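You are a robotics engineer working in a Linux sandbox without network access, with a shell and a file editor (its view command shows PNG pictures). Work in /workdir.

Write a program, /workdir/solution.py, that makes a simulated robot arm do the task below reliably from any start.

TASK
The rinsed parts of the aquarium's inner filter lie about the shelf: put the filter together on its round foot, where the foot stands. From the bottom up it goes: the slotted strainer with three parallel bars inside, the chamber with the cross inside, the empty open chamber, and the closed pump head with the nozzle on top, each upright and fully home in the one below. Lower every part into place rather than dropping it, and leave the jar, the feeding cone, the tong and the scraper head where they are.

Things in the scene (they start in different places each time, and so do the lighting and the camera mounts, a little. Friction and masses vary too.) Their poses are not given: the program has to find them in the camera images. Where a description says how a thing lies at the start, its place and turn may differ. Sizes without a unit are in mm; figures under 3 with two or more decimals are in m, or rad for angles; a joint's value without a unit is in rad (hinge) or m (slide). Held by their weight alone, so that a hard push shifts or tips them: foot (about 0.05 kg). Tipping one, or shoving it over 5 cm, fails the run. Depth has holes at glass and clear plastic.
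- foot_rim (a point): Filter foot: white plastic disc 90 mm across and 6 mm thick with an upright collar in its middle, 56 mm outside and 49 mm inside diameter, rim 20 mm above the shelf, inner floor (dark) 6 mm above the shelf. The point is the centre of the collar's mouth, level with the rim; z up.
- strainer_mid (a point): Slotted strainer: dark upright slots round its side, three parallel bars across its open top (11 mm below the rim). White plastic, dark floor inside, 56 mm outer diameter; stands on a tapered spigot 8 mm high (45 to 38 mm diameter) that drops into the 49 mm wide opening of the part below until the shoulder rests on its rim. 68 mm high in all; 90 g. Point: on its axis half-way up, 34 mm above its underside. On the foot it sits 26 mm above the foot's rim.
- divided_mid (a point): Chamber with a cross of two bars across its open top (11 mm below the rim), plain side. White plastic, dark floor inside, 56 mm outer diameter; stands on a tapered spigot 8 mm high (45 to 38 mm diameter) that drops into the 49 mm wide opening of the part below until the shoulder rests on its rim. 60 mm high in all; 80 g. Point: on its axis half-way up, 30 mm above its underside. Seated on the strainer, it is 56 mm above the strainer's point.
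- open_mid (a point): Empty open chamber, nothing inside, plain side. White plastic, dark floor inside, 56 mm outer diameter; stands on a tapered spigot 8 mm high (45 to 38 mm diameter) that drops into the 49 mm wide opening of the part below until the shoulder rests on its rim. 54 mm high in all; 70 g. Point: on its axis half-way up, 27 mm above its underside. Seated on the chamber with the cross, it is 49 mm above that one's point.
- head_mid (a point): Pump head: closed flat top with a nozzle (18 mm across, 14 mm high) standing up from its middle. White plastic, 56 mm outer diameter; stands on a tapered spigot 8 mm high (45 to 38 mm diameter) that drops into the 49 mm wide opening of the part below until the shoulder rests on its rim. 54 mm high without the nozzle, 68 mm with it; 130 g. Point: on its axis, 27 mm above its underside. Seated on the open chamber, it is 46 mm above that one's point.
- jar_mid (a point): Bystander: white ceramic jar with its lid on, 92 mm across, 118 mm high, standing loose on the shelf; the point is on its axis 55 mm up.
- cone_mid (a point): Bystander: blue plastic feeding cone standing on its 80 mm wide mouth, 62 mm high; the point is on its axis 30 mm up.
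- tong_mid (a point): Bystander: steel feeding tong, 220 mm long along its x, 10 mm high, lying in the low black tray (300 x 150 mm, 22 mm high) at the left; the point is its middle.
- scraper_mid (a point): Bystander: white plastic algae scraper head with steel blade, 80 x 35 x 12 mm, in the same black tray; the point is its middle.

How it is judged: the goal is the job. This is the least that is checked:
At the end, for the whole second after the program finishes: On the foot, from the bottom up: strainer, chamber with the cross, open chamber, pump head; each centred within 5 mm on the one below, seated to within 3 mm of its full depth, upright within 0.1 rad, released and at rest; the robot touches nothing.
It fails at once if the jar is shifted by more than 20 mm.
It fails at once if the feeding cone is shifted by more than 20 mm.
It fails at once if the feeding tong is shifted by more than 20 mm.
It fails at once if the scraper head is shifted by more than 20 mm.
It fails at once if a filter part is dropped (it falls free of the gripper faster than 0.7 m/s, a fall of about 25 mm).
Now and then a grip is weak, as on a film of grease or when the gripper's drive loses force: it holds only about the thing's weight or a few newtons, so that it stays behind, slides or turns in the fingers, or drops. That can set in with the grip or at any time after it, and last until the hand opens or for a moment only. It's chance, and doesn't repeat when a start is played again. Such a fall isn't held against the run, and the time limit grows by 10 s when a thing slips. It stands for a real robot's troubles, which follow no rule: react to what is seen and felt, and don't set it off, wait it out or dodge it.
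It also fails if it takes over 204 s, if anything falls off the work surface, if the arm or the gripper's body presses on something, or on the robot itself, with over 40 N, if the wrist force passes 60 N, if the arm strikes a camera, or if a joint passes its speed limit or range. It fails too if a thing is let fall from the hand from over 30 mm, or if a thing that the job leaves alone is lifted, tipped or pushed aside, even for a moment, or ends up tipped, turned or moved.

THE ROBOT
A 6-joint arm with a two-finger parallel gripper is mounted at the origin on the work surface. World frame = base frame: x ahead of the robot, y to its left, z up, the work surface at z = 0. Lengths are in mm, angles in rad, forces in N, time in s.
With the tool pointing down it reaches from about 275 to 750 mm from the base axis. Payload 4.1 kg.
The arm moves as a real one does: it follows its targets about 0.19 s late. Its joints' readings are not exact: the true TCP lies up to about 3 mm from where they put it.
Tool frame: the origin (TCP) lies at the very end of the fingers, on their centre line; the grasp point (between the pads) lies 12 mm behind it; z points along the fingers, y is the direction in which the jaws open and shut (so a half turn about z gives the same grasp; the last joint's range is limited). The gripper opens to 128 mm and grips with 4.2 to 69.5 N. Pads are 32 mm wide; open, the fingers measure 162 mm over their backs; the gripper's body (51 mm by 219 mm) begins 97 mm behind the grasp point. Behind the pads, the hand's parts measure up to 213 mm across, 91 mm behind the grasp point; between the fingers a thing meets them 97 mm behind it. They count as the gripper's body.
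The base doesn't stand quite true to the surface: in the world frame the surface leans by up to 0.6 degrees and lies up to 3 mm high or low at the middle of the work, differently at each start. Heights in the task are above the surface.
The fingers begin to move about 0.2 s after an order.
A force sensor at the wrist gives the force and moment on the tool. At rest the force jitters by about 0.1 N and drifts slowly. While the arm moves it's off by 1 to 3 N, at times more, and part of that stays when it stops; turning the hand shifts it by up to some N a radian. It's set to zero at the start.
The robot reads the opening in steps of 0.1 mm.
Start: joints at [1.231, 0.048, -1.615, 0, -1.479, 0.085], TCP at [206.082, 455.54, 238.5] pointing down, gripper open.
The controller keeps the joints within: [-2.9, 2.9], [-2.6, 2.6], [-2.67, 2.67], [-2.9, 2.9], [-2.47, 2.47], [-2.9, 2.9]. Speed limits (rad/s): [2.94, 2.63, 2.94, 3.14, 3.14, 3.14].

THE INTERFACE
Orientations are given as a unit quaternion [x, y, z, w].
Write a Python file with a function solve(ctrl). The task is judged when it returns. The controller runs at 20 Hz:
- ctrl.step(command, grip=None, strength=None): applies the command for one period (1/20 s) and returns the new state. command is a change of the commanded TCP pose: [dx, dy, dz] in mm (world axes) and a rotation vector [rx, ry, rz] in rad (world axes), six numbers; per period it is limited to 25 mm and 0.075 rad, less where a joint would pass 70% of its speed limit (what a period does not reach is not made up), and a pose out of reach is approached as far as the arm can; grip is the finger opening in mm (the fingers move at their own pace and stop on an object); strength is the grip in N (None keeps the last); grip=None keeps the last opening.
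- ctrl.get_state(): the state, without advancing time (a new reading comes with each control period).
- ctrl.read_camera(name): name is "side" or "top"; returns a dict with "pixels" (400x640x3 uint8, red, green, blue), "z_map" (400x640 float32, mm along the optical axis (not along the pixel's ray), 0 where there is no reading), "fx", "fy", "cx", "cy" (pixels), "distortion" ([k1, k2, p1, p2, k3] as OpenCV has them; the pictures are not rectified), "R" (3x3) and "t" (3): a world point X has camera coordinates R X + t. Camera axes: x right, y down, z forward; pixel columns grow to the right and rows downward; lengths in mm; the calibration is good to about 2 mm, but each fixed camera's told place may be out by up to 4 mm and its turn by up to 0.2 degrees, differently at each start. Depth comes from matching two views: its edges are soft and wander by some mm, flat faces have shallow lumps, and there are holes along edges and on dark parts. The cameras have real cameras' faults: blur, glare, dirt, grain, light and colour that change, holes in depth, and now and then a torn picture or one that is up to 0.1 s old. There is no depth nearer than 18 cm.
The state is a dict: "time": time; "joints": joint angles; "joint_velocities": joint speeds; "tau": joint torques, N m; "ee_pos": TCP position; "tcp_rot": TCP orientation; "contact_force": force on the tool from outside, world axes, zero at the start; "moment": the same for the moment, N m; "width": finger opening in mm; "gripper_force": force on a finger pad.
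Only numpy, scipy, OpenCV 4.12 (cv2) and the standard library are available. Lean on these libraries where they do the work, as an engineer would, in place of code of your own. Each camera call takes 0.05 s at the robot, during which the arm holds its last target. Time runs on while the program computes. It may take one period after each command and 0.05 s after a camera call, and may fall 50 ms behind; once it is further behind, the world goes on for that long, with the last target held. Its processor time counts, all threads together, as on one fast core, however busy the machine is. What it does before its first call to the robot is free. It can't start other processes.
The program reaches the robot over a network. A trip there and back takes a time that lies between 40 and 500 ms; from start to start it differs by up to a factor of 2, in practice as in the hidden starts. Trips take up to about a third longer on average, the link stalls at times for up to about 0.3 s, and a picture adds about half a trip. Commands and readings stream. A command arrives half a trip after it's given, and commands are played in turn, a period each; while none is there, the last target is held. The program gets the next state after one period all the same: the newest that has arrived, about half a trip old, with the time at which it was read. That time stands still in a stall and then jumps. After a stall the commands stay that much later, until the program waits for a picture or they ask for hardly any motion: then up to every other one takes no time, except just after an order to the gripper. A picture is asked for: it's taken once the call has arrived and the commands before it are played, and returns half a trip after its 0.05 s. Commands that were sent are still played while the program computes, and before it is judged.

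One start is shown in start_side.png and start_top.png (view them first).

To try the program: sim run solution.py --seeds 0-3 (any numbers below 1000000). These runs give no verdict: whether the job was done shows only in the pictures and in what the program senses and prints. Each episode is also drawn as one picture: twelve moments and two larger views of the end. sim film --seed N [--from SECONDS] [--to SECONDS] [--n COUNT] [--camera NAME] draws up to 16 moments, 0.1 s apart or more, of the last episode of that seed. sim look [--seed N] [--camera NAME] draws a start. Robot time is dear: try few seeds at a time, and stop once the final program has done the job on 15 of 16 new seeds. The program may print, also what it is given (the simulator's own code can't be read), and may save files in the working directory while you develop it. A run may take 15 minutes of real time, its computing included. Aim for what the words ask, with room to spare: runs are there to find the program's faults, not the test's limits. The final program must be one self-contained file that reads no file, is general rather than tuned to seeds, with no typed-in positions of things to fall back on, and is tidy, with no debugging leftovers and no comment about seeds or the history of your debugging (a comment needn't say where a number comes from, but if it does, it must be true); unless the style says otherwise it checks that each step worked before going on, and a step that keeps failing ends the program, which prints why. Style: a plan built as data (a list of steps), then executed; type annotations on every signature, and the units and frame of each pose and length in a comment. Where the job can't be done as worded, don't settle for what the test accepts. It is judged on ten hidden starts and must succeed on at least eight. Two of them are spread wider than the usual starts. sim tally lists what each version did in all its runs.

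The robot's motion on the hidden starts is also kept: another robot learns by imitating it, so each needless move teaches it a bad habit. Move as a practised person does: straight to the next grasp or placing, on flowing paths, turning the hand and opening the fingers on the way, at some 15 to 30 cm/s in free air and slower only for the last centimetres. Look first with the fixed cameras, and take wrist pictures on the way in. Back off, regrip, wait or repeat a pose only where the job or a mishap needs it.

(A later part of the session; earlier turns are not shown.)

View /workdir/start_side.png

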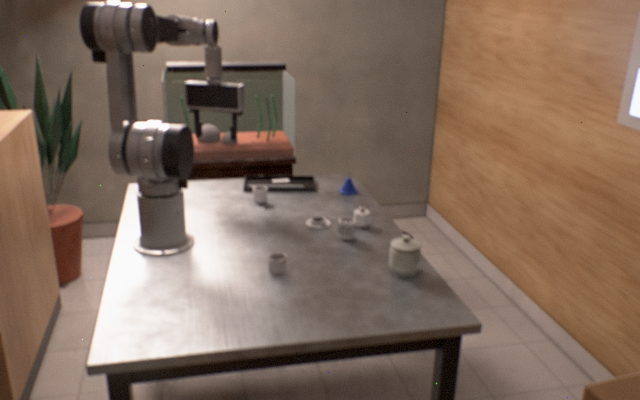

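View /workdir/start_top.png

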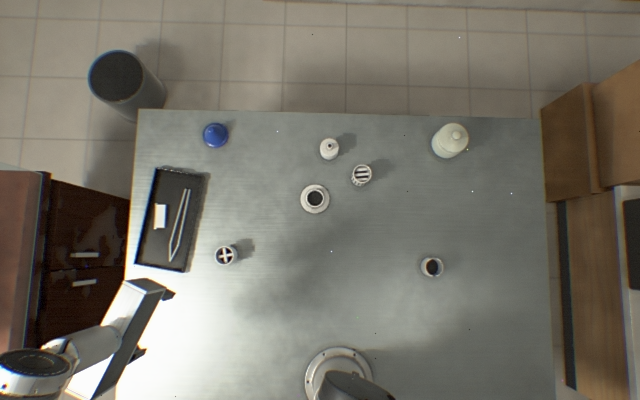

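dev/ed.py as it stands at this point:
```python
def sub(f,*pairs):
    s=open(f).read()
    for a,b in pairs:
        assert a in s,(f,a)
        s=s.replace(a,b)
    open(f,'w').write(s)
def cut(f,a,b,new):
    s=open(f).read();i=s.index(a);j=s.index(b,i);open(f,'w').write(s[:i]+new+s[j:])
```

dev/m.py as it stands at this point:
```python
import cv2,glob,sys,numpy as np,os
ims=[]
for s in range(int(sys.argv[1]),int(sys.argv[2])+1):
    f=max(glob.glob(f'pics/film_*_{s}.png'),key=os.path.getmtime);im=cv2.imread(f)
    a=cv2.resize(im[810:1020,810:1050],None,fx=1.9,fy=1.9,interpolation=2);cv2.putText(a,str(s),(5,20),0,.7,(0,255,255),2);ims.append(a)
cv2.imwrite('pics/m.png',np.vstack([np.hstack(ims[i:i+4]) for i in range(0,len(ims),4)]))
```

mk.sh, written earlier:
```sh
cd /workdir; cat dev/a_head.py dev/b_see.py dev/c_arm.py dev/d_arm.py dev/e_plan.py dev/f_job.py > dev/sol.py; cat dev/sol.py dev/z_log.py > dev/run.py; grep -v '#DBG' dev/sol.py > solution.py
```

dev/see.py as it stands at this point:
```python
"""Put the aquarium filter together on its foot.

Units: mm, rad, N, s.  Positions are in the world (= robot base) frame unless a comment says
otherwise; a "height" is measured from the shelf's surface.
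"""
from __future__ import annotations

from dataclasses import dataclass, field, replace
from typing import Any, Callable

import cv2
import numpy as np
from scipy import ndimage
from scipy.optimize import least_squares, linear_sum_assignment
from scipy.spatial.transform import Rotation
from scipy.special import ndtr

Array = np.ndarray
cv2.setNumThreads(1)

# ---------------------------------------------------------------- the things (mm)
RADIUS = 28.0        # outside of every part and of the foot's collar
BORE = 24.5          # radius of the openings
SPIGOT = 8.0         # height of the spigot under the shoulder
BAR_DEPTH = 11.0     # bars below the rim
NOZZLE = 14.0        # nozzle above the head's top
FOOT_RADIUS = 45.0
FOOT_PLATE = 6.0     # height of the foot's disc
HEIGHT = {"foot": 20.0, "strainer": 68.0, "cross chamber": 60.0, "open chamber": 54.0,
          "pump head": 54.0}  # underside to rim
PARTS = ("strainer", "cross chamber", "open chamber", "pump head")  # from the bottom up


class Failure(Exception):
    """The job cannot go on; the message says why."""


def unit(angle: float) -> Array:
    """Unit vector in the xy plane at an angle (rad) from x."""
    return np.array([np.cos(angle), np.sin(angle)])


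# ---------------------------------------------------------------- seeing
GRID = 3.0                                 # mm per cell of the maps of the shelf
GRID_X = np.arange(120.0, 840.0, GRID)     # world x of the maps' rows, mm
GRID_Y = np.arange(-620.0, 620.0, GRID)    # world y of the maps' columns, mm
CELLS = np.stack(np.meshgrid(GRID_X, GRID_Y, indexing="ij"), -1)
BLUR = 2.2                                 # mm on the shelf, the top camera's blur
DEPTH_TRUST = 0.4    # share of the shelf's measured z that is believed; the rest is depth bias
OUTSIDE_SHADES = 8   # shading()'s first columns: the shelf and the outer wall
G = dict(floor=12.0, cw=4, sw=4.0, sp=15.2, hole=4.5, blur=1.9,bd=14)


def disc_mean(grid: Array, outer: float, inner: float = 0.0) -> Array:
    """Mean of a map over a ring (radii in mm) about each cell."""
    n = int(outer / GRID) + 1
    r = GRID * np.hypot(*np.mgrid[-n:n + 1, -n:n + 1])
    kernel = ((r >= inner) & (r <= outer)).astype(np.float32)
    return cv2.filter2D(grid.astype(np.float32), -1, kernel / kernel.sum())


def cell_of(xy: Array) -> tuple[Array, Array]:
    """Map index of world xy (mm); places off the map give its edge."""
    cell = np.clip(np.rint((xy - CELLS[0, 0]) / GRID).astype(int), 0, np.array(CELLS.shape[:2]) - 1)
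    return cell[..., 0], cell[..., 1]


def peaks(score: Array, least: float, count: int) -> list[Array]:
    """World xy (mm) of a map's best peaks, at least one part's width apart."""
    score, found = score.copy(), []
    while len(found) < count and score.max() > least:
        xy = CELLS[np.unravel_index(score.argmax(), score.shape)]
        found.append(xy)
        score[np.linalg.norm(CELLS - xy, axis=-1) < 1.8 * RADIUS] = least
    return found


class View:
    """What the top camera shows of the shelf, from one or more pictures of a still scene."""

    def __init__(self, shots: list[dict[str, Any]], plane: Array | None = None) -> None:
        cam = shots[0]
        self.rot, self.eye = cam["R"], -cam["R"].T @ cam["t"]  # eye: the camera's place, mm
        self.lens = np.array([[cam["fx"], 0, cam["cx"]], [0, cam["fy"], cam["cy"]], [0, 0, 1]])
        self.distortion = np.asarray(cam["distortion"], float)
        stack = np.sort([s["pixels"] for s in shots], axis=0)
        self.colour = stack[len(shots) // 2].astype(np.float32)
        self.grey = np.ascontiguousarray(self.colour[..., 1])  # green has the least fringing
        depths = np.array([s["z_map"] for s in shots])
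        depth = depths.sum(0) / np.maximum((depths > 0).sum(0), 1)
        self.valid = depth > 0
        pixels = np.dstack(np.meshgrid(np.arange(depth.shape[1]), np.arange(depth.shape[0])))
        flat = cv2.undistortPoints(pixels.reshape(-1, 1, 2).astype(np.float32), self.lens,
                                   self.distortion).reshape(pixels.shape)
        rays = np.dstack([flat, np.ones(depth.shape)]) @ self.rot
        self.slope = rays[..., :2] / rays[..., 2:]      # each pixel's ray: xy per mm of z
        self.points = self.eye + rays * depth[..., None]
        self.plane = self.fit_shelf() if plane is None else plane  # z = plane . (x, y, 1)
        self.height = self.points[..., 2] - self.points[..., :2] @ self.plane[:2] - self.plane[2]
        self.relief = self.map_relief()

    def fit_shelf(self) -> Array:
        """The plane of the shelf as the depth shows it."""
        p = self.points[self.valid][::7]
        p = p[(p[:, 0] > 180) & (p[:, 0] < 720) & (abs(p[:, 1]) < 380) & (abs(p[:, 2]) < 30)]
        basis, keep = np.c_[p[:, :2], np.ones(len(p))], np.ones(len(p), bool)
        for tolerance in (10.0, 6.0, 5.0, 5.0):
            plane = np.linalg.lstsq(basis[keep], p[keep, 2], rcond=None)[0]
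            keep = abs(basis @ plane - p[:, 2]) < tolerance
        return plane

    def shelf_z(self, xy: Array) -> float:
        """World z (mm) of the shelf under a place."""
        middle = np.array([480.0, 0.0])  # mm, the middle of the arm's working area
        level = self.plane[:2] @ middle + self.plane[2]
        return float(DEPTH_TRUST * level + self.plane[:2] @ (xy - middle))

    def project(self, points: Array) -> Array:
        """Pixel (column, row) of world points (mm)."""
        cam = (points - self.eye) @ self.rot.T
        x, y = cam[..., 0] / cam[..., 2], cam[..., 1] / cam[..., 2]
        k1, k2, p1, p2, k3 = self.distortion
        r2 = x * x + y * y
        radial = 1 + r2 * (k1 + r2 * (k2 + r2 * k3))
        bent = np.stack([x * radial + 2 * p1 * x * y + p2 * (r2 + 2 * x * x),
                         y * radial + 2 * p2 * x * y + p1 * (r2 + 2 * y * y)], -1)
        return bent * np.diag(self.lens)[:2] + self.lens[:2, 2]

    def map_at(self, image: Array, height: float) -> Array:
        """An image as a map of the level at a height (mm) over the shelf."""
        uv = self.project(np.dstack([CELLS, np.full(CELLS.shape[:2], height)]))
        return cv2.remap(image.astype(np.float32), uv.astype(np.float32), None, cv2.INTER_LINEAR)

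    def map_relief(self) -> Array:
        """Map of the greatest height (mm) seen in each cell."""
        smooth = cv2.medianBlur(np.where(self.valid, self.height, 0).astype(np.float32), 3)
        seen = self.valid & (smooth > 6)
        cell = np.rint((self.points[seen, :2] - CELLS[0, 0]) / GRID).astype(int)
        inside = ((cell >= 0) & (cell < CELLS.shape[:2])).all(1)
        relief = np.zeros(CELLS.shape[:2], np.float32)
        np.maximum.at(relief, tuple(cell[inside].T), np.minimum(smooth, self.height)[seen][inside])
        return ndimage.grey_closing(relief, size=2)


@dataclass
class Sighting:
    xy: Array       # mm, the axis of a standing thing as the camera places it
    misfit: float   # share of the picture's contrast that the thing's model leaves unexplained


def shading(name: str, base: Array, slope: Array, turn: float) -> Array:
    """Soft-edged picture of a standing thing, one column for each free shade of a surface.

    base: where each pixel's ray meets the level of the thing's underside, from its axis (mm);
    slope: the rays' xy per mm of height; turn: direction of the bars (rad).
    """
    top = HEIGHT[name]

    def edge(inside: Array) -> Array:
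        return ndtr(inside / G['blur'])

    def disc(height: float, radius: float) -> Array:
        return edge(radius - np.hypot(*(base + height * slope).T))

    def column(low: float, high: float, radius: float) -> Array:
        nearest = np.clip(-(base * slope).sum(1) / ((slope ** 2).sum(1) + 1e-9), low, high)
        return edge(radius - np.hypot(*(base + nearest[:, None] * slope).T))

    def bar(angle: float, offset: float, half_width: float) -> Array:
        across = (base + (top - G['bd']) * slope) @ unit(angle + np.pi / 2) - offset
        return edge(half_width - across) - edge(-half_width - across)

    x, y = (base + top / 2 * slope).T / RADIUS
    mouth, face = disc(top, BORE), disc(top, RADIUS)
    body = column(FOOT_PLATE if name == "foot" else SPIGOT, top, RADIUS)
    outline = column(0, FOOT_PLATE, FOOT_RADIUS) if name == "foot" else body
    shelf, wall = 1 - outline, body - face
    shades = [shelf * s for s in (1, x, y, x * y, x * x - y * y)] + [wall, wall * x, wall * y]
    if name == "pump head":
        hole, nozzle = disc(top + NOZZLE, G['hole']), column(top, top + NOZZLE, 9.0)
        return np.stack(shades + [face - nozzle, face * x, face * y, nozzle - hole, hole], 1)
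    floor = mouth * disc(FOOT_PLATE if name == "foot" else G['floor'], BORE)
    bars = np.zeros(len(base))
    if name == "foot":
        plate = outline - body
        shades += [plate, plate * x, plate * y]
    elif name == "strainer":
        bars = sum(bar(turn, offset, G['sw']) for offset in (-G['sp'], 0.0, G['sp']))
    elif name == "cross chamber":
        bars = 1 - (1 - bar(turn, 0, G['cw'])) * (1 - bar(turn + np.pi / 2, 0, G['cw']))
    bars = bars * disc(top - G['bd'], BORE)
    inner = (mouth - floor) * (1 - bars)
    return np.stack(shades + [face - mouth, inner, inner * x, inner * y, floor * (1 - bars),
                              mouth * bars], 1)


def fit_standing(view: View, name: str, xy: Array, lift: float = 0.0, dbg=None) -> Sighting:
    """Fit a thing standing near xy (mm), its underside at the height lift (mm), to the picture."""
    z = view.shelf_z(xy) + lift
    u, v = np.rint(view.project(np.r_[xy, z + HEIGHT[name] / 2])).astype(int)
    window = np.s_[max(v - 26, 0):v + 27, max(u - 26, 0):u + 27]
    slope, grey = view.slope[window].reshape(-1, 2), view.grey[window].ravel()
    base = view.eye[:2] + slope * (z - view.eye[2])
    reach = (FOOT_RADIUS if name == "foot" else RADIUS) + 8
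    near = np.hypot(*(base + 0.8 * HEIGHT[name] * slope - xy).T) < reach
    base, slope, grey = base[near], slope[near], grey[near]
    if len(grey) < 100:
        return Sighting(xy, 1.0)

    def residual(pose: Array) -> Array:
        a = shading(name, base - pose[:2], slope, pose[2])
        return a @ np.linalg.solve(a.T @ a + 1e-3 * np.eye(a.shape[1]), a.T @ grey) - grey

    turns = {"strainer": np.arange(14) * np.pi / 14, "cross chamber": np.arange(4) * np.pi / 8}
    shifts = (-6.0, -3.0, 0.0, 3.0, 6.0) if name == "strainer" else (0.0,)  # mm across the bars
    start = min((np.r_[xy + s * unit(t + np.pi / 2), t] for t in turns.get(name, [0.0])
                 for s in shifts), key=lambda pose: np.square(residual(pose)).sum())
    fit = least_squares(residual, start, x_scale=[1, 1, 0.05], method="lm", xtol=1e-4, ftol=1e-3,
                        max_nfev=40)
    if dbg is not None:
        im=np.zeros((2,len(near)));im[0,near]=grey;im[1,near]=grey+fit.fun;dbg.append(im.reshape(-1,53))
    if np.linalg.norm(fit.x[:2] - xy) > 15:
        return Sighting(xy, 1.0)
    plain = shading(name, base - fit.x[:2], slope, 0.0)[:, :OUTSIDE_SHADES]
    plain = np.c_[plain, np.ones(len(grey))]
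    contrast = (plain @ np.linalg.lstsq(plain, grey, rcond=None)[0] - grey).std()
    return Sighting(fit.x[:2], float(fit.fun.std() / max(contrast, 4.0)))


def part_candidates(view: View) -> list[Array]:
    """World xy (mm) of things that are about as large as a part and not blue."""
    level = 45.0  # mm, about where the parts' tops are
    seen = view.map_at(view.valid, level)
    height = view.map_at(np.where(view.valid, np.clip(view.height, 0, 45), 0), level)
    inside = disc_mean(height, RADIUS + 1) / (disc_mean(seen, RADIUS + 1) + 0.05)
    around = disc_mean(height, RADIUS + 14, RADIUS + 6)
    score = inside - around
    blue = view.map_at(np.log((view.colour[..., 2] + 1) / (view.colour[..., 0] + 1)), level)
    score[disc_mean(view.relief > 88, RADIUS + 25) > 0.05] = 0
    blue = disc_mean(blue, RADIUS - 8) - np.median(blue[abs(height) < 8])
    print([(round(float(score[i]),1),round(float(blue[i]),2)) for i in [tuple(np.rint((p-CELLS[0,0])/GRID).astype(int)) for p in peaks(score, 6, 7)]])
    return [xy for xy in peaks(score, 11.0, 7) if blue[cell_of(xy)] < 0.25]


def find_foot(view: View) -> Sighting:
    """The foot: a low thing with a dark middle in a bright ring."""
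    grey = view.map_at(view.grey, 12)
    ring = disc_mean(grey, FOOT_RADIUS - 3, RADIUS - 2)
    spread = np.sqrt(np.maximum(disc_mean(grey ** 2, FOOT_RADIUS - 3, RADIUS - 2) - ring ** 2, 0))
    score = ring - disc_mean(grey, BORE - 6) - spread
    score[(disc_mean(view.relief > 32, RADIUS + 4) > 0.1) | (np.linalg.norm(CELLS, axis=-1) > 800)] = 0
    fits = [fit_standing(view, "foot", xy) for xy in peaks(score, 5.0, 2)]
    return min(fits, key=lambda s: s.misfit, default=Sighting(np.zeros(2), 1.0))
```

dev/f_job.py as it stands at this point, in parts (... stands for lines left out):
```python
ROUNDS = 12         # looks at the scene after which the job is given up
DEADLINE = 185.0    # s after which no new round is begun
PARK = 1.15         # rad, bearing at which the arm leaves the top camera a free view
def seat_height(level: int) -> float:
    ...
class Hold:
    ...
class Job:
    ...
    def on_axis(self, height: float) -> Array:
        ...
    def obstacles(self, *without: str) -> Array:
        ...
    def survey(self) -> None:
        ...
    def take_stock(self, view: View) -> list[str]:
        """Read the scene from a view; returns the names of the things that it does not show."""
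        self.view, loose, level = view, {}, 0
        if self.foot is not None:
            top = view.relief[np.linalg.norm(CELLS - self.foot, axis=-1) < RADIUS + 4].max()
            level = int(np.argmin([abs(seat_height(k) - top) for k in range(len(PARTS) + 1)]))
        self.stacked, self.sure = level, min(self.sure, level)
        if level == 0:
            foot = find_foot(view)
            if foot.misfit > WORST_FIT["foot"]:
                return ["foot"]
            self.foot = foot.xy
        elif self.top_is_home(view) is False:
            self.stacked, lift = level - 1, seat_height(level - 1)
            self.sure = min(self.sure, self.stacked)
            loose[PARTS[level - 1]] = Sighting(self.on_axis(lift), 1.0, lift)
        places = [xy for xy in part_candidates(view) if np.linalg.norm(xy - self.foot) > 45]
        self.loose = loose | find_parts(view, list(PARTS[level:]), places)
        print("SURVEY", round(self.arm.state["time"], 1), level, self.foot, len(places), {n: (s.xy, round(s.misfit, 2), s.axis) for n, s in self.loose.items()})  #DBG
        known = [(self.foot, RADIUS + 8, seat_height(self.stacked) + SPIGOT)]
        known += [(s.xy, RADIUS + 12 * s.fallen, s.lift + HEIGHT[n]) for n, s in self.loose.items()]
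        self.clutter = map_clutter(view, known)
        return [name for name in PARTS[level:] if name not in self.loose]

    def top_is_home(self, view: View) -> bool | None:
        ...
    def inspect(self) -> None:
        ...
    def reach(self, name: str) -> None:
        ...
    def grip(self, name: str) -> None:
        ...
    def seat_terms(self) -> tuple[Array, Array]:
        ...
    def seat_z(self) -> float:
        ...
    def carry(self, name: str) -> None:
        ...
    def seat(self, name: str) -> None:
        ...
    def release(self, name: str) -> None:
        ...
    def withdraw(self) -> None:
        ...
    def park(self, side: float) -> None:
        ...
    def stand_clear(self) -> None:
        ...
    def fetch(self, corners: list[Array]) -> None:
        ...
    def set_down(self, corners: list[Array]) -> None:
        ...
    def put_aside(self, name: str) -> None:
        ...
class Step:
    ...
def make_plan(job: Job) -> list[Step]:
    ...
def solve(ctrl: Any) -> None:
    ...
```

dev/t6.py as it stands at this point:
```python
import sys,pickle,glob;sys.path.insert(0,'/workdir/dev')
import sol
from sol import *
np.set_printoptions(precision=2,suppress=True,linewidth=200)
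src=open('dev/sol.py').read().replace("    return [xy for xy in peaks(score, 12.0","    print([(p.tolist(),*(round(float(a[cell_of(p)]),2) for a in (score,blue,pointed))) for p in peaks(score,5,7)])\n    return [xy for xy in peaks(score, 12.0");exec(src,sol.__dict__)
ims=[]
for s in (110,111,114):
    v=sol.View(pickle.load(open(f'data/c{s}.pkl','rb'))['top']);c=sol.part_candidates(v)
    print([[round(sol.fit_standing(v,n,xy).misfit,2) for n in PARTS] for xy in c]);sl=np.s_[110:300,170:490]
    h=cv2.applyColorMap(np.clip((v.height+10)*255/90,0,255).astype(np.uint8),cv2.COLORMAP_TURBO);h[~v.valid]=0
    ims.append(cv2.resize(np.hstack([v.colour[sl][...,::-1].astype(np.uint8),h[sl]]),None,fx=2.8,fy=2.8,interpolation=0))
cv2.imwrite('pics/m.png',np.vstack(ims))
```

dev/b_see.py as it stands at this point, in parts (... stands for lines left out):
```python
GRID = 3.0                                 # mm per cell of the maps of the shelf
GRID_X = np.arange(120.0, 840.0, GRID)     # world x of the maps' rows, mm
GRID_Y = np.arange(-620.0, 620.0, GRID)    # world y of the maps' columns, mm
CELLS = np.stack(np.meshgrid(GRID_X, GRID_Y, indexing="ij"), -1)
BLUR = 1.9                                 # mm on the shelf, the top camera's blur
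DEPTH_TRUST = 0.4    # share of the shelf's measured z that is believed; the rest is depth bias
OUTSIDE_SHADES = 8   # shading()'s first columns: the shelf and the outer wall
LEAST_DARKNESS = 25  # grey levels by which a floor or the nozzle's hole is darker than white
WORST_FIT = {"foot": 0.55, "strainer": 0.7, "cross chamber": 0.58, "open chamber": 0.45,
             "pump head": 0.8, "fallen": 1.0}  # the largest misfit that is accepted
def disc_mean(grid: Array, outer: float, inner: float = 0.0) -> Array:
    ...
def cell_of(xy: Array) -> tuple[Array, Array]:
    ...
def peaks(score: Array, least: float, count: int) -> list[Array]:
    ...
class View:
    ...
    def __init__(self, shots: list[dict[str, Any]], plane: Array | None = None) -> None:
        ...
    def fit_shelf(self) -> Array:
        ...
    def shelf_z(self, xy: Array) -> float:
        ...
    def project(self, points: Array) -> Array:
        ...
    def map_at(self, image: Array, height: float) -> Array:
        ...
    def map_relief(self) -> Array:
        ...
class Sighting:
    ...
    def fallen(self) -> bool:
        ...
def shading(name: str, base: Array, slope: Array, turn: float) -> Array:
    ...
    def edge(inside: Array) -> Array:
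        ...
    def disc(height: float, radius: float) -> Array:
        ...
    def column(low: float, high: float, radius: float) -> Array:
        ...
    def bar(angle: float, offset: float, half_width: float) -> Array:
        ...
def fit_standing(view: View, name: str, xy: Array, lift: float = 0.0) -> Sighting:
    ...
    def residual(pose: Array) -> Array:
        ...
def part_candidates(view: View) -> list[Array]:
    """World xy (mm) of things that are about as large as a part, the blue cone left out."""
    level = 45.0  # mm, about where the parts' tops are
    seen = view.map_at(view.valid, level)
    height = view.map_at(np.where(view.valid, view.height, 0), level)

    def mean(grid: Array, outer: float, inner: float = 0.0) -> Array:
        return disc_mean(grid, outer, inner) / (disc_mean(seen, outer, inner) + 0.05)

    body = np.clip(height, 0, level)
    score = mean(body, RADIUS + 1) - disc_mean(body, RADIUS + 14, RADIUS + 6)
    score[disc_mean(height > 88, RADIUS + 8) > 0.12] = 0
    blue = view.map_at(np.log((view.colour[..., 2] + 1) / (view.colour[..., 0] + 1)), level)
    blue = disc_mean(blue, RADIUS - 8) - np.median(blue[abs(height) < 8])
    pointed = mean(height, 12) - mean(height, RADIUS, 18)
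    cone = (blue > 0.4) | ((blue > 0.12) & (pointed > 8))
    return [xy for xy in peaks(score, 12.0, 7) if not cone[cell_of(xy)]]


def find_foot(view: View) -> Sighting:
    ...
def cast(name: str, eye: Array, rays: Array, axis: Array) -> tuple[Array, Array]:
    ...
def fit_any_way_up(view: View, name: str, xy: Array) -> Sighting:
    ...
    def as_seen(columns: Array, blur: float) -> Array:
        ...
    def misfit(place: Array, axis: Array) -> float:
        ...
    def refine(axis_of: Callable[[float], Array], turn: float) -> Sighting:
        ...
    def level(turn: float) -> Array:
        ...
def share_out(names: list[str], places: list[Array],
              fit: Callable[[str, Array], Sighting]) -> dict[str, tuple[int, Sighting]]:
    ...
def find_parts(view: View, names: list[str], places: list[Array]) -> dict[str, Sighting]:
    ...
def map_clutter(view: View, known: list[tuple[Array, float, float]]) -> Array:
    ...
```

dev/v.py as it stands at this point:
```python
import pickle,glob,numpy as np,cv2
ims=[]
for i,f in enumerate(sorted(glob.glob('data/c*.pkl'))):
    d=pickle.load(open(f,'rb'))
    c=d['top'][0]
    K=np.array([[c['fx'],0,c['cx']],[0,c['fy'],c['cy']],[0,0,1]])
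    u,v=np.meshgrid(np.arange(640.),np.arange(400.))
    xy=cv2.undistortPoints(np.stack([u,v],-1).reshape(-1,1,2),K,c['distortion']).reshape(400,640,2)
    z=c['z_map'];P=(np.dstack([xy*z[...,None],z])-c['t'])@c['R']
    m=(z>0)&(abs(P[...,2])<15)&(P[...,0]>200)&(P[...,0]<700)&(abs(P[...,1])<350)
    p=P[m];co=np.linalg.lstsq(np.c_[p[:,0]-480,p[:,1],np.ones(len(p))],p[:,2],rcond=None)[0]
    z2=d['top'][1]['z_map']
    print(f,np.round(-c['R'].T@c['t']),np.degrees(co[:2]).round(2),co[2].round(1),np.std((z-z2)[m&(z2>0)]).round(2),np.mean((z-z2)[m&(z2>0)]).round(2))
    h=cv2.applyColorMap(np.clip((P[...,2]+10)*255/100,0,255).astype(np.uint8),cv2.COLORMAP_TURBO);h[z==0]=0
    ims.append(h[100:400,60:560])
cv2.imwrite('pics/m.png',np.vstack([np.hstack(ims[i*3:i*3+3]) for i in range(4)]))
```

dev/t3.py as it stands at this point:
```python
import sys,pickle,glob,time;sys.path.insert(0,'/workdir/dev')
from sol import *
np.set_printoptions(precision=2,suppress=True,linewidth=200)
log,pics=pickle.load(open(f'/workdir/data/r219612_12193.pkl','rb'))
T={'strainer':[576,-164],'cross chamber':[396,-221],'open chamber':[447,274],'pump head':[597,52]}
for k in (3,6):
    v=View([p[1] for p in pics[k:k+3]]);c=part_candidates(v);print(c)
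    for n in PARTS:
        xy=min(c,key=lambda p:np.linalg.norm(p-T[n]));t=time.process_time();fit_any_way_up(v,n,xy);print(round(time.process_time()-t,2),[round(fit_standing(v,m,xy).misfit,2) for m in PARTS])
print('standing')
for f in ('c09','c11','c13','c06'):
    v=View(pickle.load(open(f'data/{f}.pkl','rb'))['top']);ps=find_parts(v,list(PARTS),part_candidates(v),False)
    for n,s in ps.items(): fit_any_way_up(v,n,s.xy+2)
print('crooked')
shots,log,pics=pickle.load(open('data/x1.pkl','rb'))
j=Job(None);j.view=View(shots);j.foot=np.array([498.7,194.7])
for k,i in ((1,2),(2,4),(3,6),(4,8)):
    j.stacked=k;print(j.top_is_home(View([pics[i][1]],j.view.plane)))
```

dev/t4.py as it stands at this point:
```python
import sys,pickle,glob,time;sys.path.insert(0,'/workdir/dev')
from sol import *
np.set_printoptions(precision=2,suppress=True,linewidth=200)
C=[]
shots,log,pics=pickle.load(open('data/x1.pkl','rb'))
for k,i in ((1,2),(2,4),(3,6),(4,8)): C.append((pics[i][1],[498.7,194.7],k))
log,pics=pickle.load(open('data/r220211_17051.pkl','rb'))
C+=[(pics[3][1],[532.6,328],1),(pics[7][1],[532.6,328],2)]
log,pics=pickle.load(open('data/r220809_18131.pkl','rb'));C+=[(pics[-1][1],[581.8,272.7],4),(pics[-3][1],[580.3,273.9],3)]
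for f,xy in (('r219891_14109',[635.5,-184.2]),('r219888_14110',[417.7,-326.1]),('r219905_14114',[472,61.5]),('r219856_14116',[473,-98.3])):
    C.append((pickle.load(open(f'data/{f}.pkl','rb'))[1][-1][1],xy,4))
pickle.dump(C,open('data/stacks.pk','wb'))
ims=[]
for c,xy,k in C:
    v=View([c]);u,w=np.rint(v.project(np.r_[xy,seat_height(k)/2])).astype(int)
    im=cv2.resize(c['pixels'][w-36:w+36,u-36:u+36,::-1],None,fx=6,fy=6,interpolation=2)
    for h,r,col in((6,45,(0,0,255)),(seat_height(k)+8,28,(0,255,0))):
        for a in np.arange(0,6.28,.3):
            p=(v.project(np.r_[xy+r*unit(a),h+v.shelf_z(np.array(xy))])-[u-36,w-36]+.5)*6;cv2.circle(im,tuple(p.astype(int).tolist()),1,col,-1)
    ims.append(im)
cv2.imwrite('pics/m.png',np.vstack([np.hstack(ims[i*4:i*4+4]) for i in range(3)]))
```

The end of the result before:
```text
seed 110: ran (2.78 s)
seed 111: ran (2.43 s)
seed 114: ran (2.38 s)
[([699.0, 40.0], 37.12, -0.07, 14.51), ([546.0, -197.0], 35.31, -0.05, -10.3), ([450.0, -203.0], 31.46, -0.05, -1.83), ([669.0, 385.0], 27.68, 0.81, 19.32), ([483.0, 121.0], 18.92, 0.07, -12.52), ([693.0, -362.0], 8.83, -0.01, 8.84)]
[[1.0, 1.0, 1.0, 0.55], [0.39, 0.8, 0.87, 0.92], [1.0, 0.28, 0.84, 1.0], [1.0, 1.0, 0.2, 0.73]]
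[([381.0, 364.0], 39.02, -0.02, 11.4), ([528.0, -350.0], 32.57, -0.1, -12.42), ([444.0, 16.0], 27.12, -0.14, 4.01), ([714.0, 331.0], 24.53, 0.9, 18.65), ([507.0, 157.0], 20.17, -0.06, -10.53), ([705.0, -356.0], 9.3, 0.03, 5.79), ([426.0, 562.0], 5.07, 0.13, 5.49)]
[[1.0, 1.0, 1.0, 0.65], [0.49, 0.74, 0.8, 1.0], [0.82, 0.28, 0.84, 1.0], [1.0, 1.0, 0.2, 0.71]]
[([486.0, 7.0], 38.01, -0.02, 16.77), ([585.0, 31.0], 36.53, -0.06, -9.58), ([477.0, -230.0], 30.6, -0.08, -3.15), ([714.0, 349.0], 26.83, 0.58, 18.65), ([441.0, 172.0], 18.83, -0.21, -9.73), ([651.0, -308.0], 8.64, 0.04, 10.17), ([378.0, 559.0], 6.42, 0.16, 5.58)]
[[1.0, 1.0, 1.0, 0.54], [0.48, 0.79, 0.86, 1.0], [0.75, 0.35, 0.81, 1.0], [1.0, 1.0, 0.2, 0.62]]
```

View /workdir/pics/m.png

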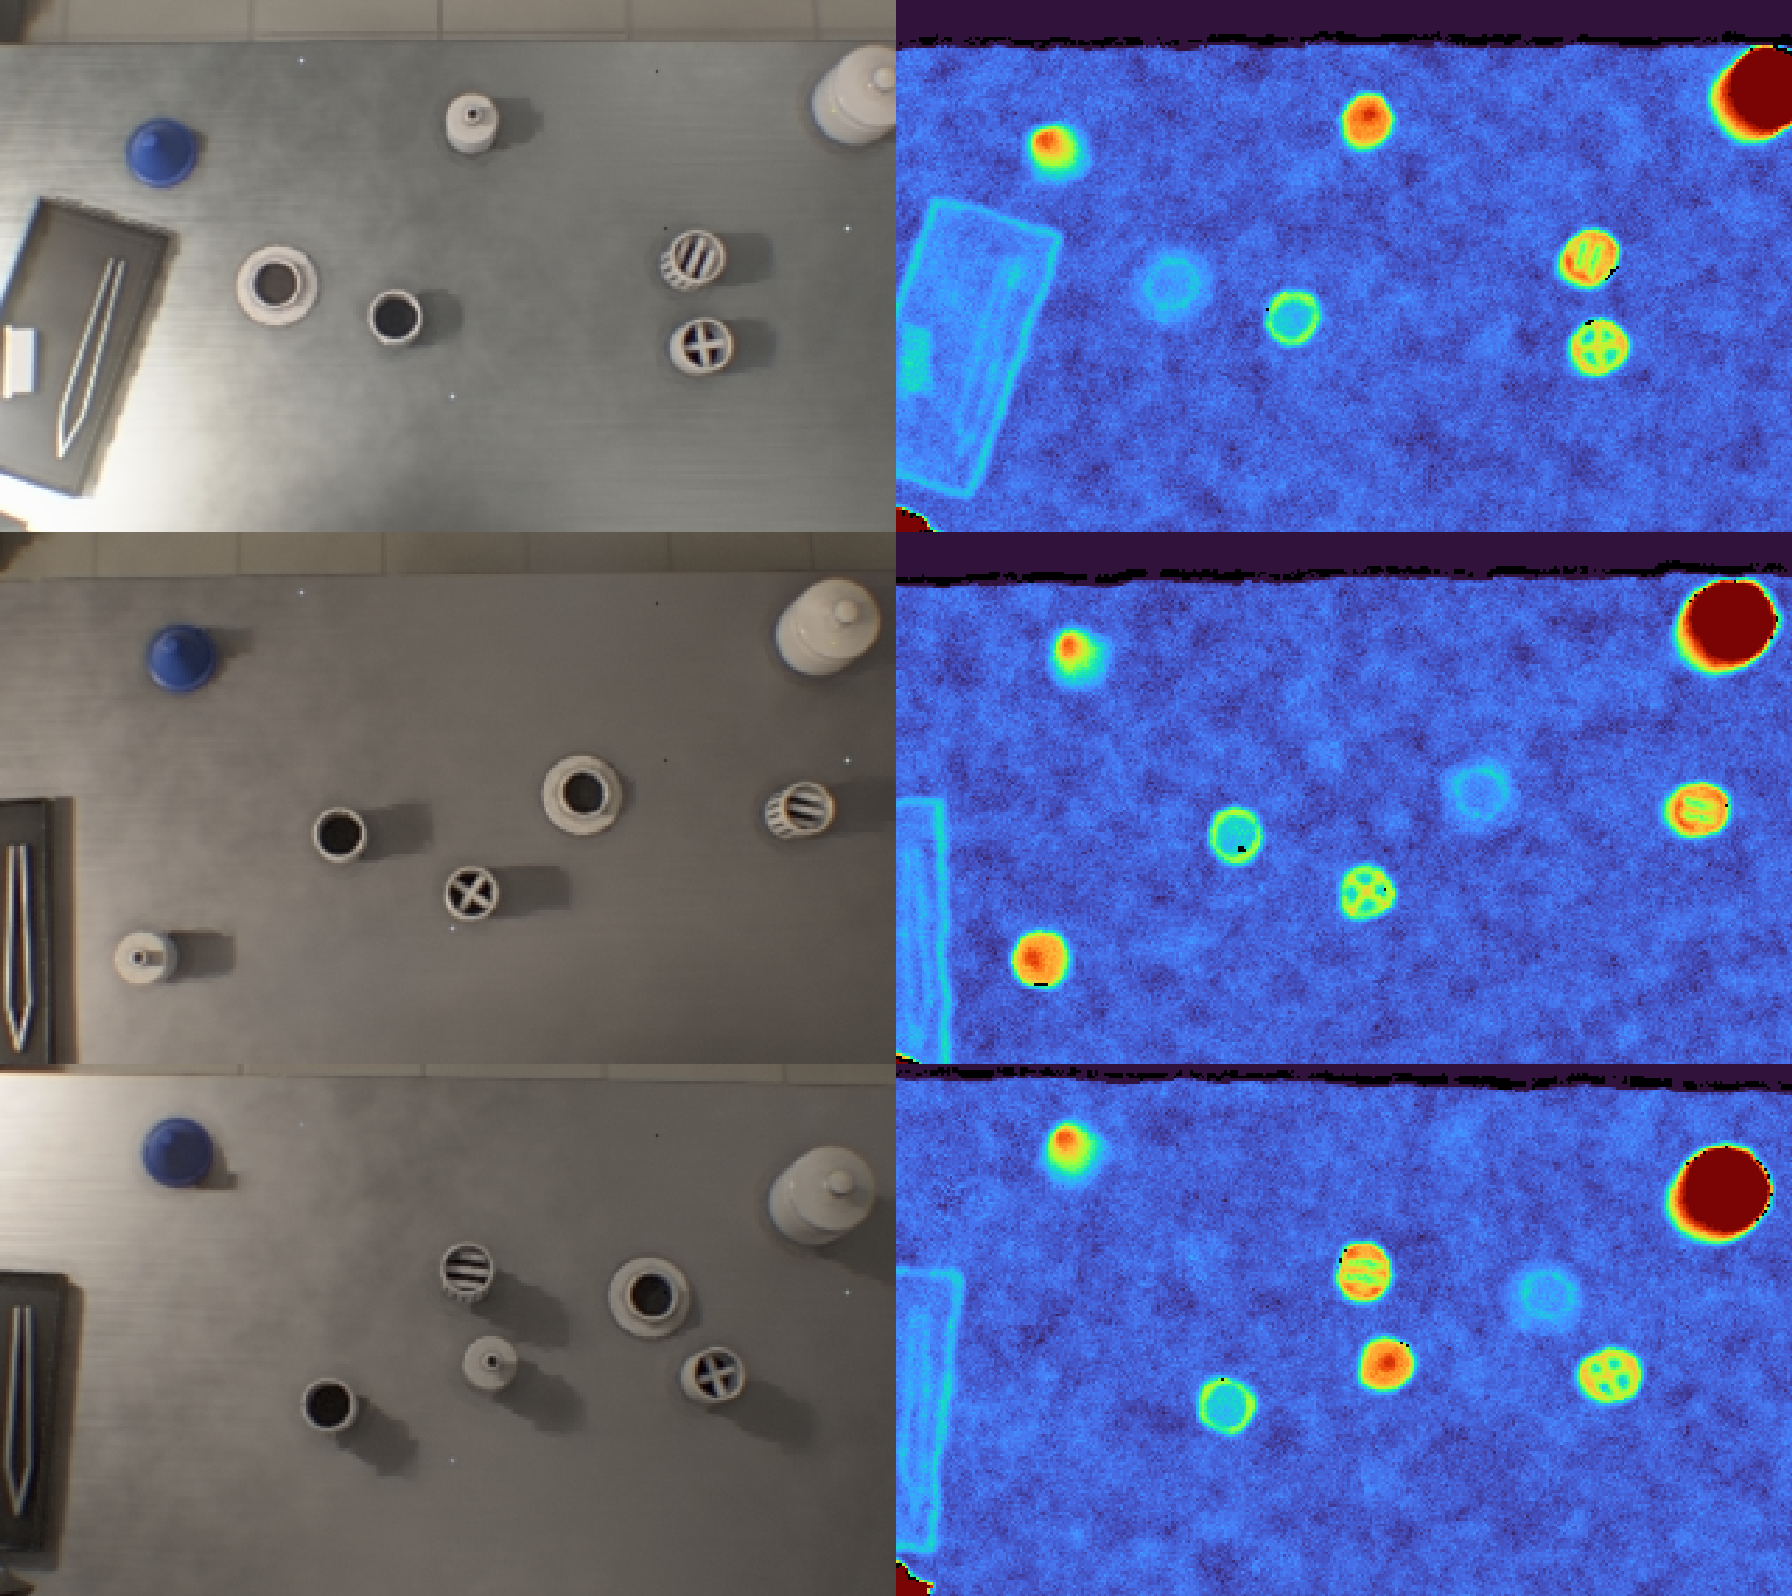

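```bash
cd /workdir; python3 - <<'E'
import sys;sys.path.insert(0,'dev')
from ed import *
f='dev/b_see.py'
cut(f,"def find_foot","def cast(",'''def find_foot(view: View, others: list[Array]) -> Sighting:
    """The foot: a dark middle in a bright ring, low, and not at one of the other places (xy, mm).

    From straight above the open chamber looks much the same, but its wall stands higher.
    """
    grey = view.map_at(view.grey, 12)
    ring = disc_mean(grey, FOOT_RADIUS - 3, RADIUS - 2)
    spread = np.sqrt(np.maximum(disc_mean(grey ** 2, FOOT_RADIUS - 3, RADIUS - 2) - ring ** 2, 0))
    score = ring - disc_mean(grey, BORE - 6) - spread
    height = view.map_at(np.where(view.valid, view.height, 0), 12)
    score[disc_mean(height, RADIUS + 2, BORE - 4) > HEIGHT["foot"]] = 0
    score[np.linalg.norm(CELLS, axis=-1) > 800] = 0  # out of reach
    for xy in others:
        score[np.linalg.norm(CELLS - xy, axis=-1) < 1.5 * RADIUS] = 0
    fits = [fit_standing(view, "foot", xy) for xy in peaks(score, 5.0, 1)]
    return min(fits, key=lambda s: s.misfit, default=Sighting(np.zeros(2), 1.0))


''')
sub(f,("peaks(score, 5.0, 1)","peaks(score, 5.0, 2)"))
sub('dev/f_job.py',("        if level == 0:\n            foot = find_foot(view)","        places = part_candidates(view)\n        if level == 0:\n            foot = find_foot(view, places)"),
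("[xy for xy in part_candidates(view) if np","[xy for xy in places if np"))
E
sh dev/mk.sh; cat > dev/t7.py <<'E'
import sys,pickle,glob;sys.path.insert(0,'/workdir/dev')
import sol
from sol import *
np.set_printoptions(precision=2,suppress=True,linewidth=200)
src=open('dev/sol.py').read().replace("    return [xy for xy in peaks(score, 12.0","    global SC,SE;SC=score;SE=disc_mean(seen,28)\n    return [xy for xy in peaks(score, 12.0").replace("    return min(fits, key=lambda s: s.misfit, default","    global FH,FF;FH=disc_mean(height, RADIUS + 2, BORE - 4);FF=[(round(f.misfit,2),int(score[cell_of(f.xy)])) for f in fits]\n    return min(fits, key=lambda s: s.misfit, default");exec(src,sol.__dict__)
S=[pickle.load(open(f,'rb'))['top'] for f in sorted(glob.glob('data/c*.pkl'))]
for f in ('r218677_7523','r219612_12193','r219511_12194','r219905_14114'): S.append([p[1] for p in pickle.load(open(f'data/{f}.pkl','rb'))[1][:3]])
for sh in S:
    v=sol.View(sh);c=sol.part_candidates(v);ft=sol.find_foot(v,c);ps=sol.find_parts(v,list(PARTS),c);o=ps['open chamber'].xy
    print(len(c),len(ps),'foot',ft.xy,sol.FF,'partscore %.1f/%.1f'%(sol.SC[np.linalg.norm(CELLS-ft.xy,axis=-1)<20].max(),sol.SC[cell_of(o)]),'ring %.1f/%.1f'%(sol.FH[cell_of(ft.xy)],sol.FH[cell_of(o)]),'seen %.2f'%min(sol.SE[cell_of(s.xy)] for s in ps.values()))
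E
python3 dev/t7.py
```

```text
4 4 foot [463.28 210.09] [(0.3, 77), (0.87, 19)] partscore 4.9/19.3 ring 11.9/26.9 seen 1.00
4 4 foot [498.7 194.7] [(0.29, 81), (1.0, 17)] partscore 5.0/20.5 ring 9.6/24.0 seen 0.99
4 4 foot [ 635.53 -184.22] [(0.26, 101), (1.0, 27)] partscore 4.0/19.1 ring 10.3/24.8 seen 0.97
4 4 foot [ 417.73 -326.08] [(0.27, 93), (0.56, -1)] partscore 5.6/21.4 ring 10.6/20.7 seen 0.98
4 4 foot [473.05 -98.26] [(0.26, 77), (0.8, 9)] partscore 3.4/19.1 ring 10.2/24.3 seen 0.99
4 4 foot [532.62 327.98] [(0.3, 99), (0.83, 28)] partscore 3.4/18.8 ring 10.3/26.7 seen 0.96
4 4 foot [ 371.12 -405.31] [(0.26, 85), (0.83, 18)] partscore 3.9/19.1 ring 11.3/23.0 seen 0.99
4 4 foot [523.64 255.47] [(0.28, 86), (0.85, 18)] partscore 4.2/18.1 ring 12.0/23.9 seen 0.99
4 4 foot [ 554.32 -114.46] [(0.27, 83), (1.0, 18)] partscore 4.0/20.0 ring 10.8/26.4 seen 0.98
4 4 foot [ 567.41 -171.  ] [(0.29, 70), (0.65, 1)] partscore 5.7/18.2 ring 11.7/25.8 seen 1.00
4 4 foot [580.3  273.89] [(0.28, 97), (0.78, 22)] partscore 4.4/21.2 ring 11.0/22.1 seen 0.99
4 4 foot [ 532.06 -353.82] [(0.27, 62), (0.82, 13)] partscore 4.1/20.3 ring 12.1/24.7 seen 0.99
4 4 foot [538.77  48.43] [(0.3, 102), (1.0, 27)] partscore 4.0/22.0 ring 10.0/22.4 seen 1.00
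4 4 foot [428.14  27.96] [(0.28, 81), (1.0, 28)] partscore 3.3/21.0 ring 9.6/22.9 seen 1.00
4 4 foot [415.99 264.64] [(0.28, 110), (0.86, 30)] partscore 3.0/18.7 ring 9.5/24.3 seen 0.98
4 4 foot [ 384.52 -291.09] [(0.26, 85), (0.51, 5)] partscore 3.7/20.8 ring 11.6/23.9 seen 0.96
4 4 foot [452.12  93.45] [(0.28, 94), (1.0, 15)] partscore 4.5/19.3 ring 11.2/23.4 seen 0.99
4 4 foot [593.43 308.22] [(0.29, 78), (1.0, 13)] partscore 3.7/20.7 ring 10.1/24.0 seen 1.00
4 4 foot [471.95  61.51] [(0.27, 103), (0.86, 20)] partscore 2.8/17.2 ring 9.3/26.1 seen 0.99
```

```bash
cd /workdir; python3 - <<'E'
import sys;sys.path.insert(0,'dev')
from ed import *
sub('dev/b_see.py',('> HEIGHT["foot"]] = 0','> 17] = 0  # mm; depth shows thin walls low'))
E
sh dev/mk.sh; awk 'length>100{print FILENAME": "FNR}' solution.py; grep -c DBG solution.py; sim run solution.py --seeds 200-207 | grep -v drawn
```

```text
0
seed 200: ran (47.96 s, 0.56 s of it while the program computed)
  peaks (forces smoothed over 0.04 s; joint_speed as a share of its limit): {'wrist_N': 19.56, 'joint_speed': 0.31}
  printed:
    At 30.7 s the part has slipped out of the fingers; taking a fresh look.
    The filter is put together.
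seed 201: ran (39.28 s, 0.41 s of it while the program computed)
  peaks (forces smoothed over 0.04 s; joint_speed as a share of its limit): {'wrist_N': 18.55, 'joint_speed': 0.21}
  printed:
    The filter is put together.
seed 202: ran (42.52 s, 0.42 s of it while the program computed)
  peaks (forces smoothed over 0.04 s; joint_speed as a share of its limit): {'wrist_N': 19.57, 'joint_speed': 0.27}
  printed:
    The filter is put together.
seed 203: ran (40.15 s, 0.46 s of it while the program computed)
  peaks (forces smoothed over 0.04 s; joint_speed as a share of its limit): {'wrist_N': 20.24, 'joint_speed': 0.27}
  printed:
    The filter is put together.
seed 204: ran (38.58 s, 0.47 s of it while the program computed)
  peaks (forces smoothed over 0.04 s; joint_speed as a share of its limit): {'wrist_N': 20.42, 'joint_speed': 0.25}
  printed:
    The filter is put together.
seed 205: ran (43.9 s, 0.38 s of it while the program computed)
  peaks (forces smoothed over 0.04 s; joint_speed as a share of its limit): {'wrist_N': 18.86, 'joint_speed': 0.27}
  printed:
    The filter is put together.
seed 206: ran (41.18 s, 0.44 s of it while the program computed)
  peaks (forces smoothed over 0.04 s; joint_speed as a share of its limit): {'wrist_N': 18.68, 'joint_speed': 0.25}
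  printed:
    The filter is put together.
seed 207: ran (43.88 s, 0.62 s of it while the program computed)
  peaks (forces smoothed over 0.04 s; joint_speed as a share of its limit): {'wrist_N': 19.76, 'joint_speed': 0.27}
  printed:
    The filter is put together.
8 run
```

```bash
cd /workdir; sim run solution.py --seeds 208-215 | grep -v drawn; python3 dev/m.py 200 215; sim tally
```

View /workdir/pics/m.png

```text
seed 208: ran (51.39 s, 0.67 s of it while the program computed)
  peaks (forces smoothed over 0.04 s; joint_speed as a share of its limit): {'wrist_N': 18.86, 'joint_speed': 0.25}
  printed:
    At 33.4 s the part has slipped out of the fingers; taking a fresh look.
    The filter is put together.
seed 209: ran (37.93 s, 0.66 s of it while the program computed)
  peaks (forces smoothed over 0.04 s; joint_speed as a share of its limit): {'wrist_N': 19.28, 'joint_speed': 0.22}
  printed:
    The filter is put together.
seed 210: ran (37.49 s, 0.33 s of it while the program computed)
  peaks (forces smoothed over 0.04 s; joint_speed as a share of its limit): {'wrist_N': 17.68, 'joint_speed': 0.39}
  printed:
    The filter is put together.
seed 211: ran (45.92 s, 0.76 s of it while the program computed)
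  peaks (forces smoothed over 0.04 s; joint_speed as a share of its limit): {'wrist_N': 18.92, 'joint_speed': 0.2}
  printed:
    At 23.8 s the grip is weak; taking the part afresh.
    The filter is put together.
seed 212: ran (52.04 s, 0.88 s of it while the program computed)
  peaks (forces smoothed over 0.04 s; joint_speed as a share of its limit): {'wrist_N': 17.16, 'joint_speed': 0.24}
  printed:
    At 7.5 s the part has slipped out of the fingers; taking a fresh look.
    The pump head was not clearly felt to go home; it will be checked by eye.
    The filter is put together.
seed 213: ran (44.73 s, 0.41 s of it while the program computed)
  peaks (forces smoothed over 0.04 s; joint_speed as a share of its limit): {'wrist_N': 21.67, 'joint_speed': 0.2}
  printed:
    At 13.9 s the grip is weak; taking the part afresh.
    At 34.0 s the grip is weak; taking the part afresh.
    The filter is put together.
seed 214: ran (43.67 s, 0.4 s of it while the program computed)
  peaks (forces smoothed over 0.04 s; joint_speed as a share of its limit): {'wrist_N': 18.67, 'joint_speed': 0.24}
  printed:
    At 23.2 s the grip is weak; taking the part afresh.
    At 25.6 s the grip is weak; taking the part afresh.
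    The filter is put together.
seed 215: ran (40.58 s, 0.46 s of it while the program computed)
  peaks (forces smoothed over 0.04 s; joint_speed as a share of its limit): {'wrist_N': 18.66, 'joint_speed': 0.21}
  printed:
    The filter is put together.
8 run
versions 1-3: 16 runs
version 4, dev/run.py: 3 runs, on seeds 0-2; peak wrist force 20 N, highest fall 0 mm, largest shift of a thing to be left alone 0 mm
version 5, dev/run2.py: 1 runs, on seeds 3; peak wrist force 44 N, highest fall 5 mm, largest shift of a thing to be left alone 0 mm
version 6, dev/run2.py: 2 runs, on seeds 3-4; peak wrist force 20 N, highest fall 0 mm, largest shift of a thing to be left alone 0 mm
version 7, dev/run.py: 4 runs, on seeds 5-8; peak wrist force 20 N, highest fall 0 mm, largest shift of a thing to be left alone 0 mm
version 8, dev/run2.py: 1 runs, on seeds 9; peak wrist force 19 N, highest fall 0 mm, largest shift of a thing to be left alone 0 mm
version 9, dev/run3.py: 2 runs, on seeds 11-12; peak wrist force 19 N, highest fall 0 mm, largest shift of a thing to be left alone 0 mm
version 10, dev/run2.py: 1 runs, on seeds 13; peak wrist force 20 N, highest fall 0 mm, largest shift of a thing to be left alone 0 mm
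version 11, dev/run3.py: 1 runs, on seeds 11; peak wrist force 17 N, highest fall 0 mm, largest shift of a thing to be left alone 0 mm
version 12, dev/run3.py: 2 runs, on seeds 11-12; peak wrist force 19 N, highest fall 0 mm, largest shift of a thing to be left alone 0 mm
version 13, dev/run3.py: 1 runs, on seeds 11; peak wrist force 17 N, highest fall 0 mm, largest shift of a thing to be left alone 0 mm
version 14, solution.py: 16 runs, on seeds 100-115; peak wrist force 21 N, highest fall 0 mm, largest shift of a thing to be left alone 0 mm
version 15, solution.py as it stands: 16 runs, on seeds 200-215; peak wrist force 22 N, highest fall 0 mm, largest shift of a thing to be left alone 0 mm
```

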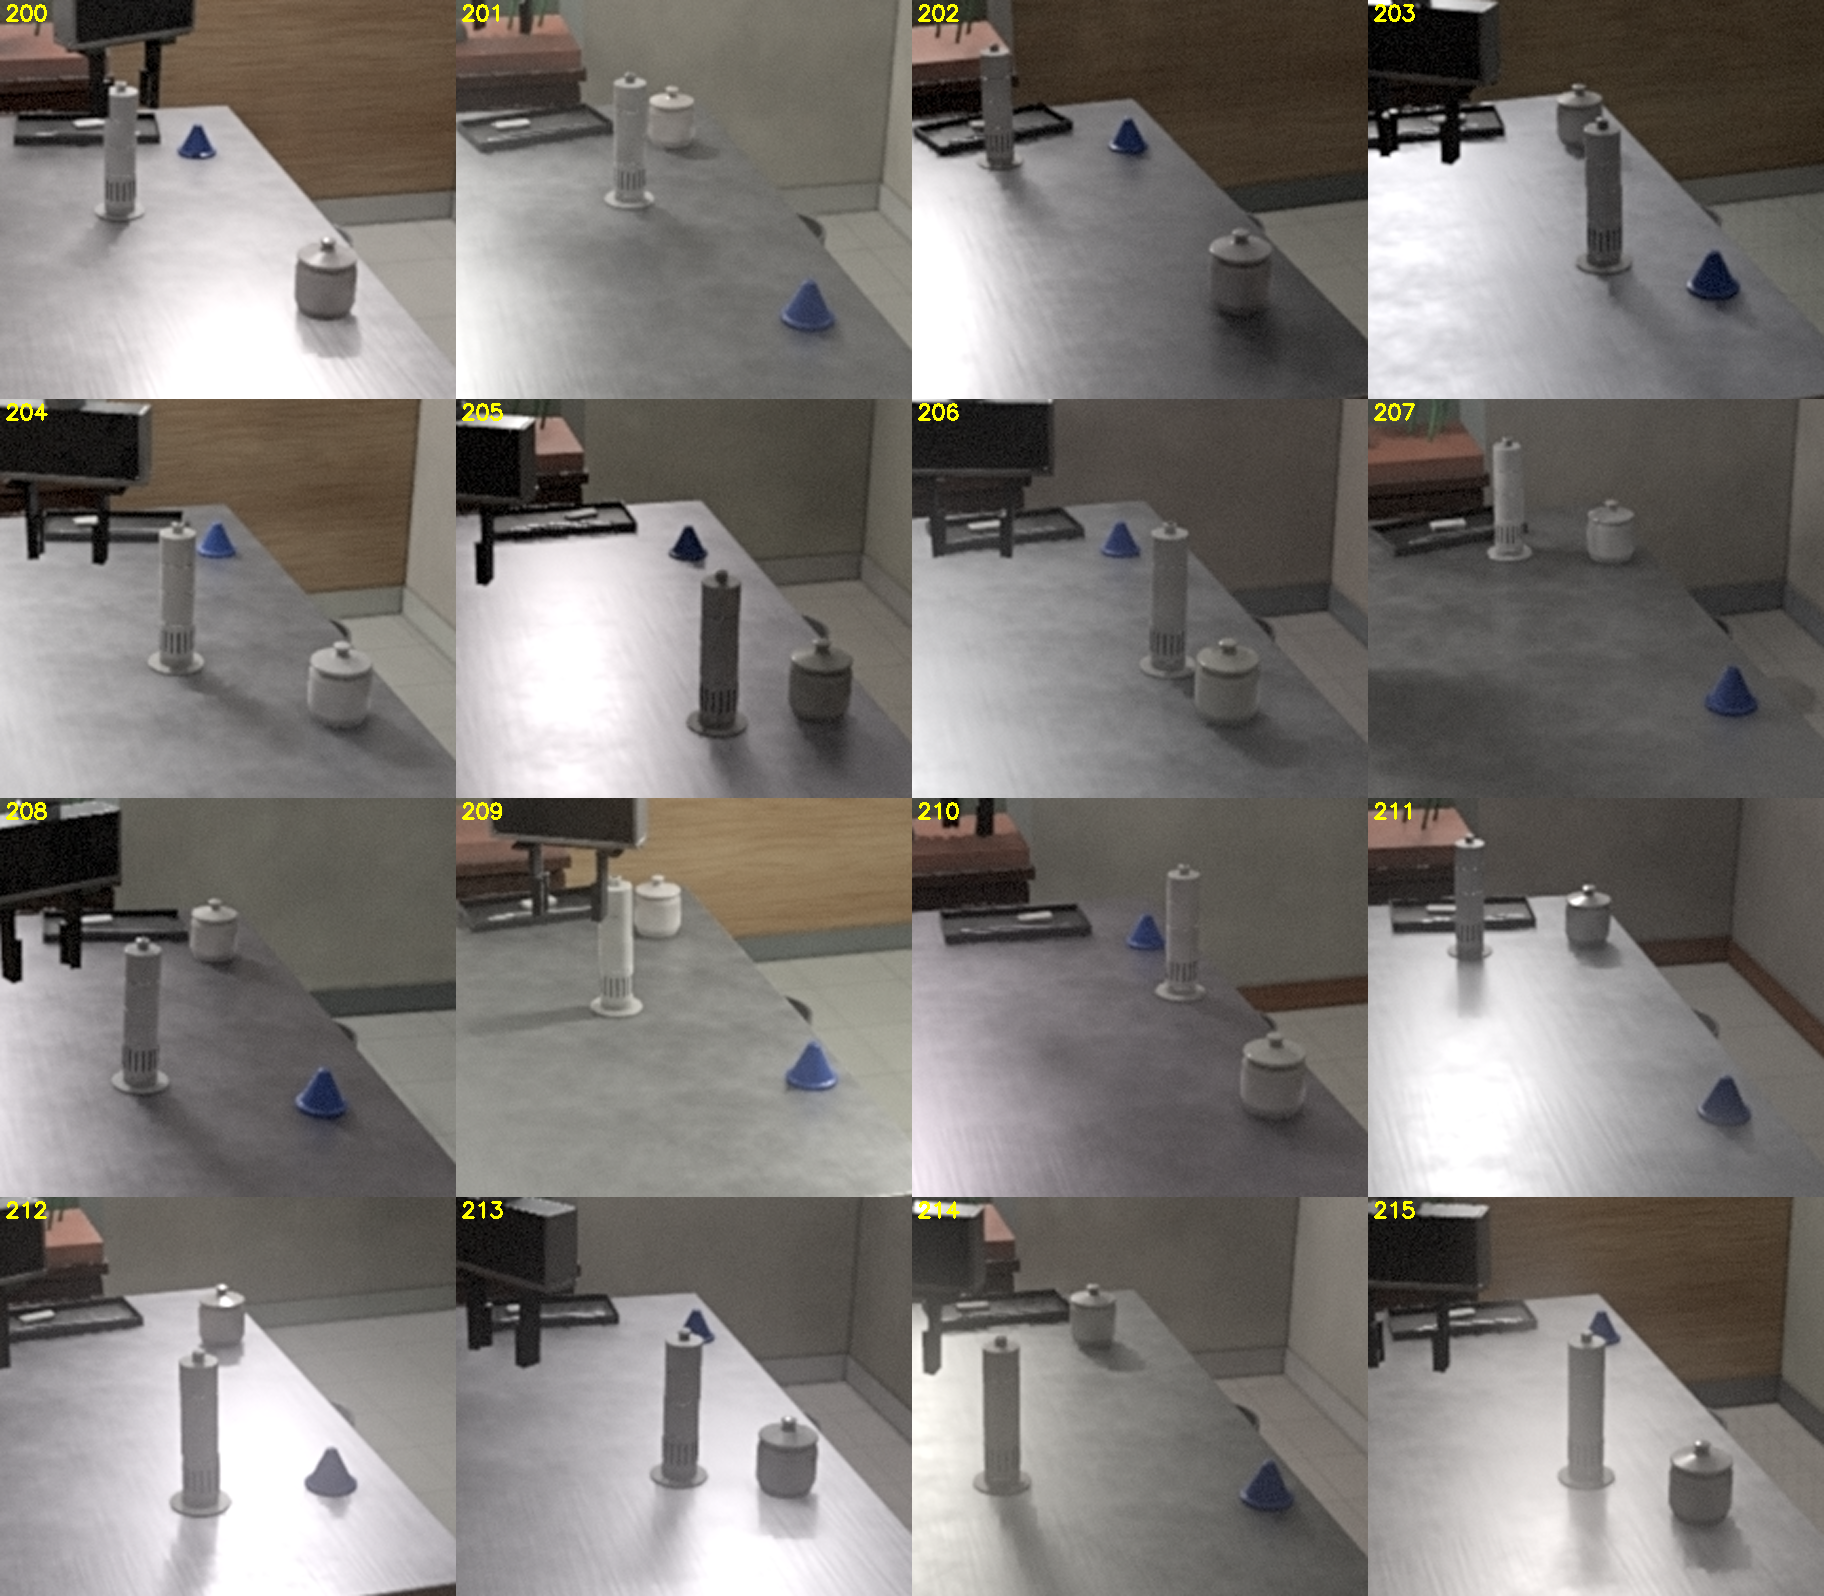

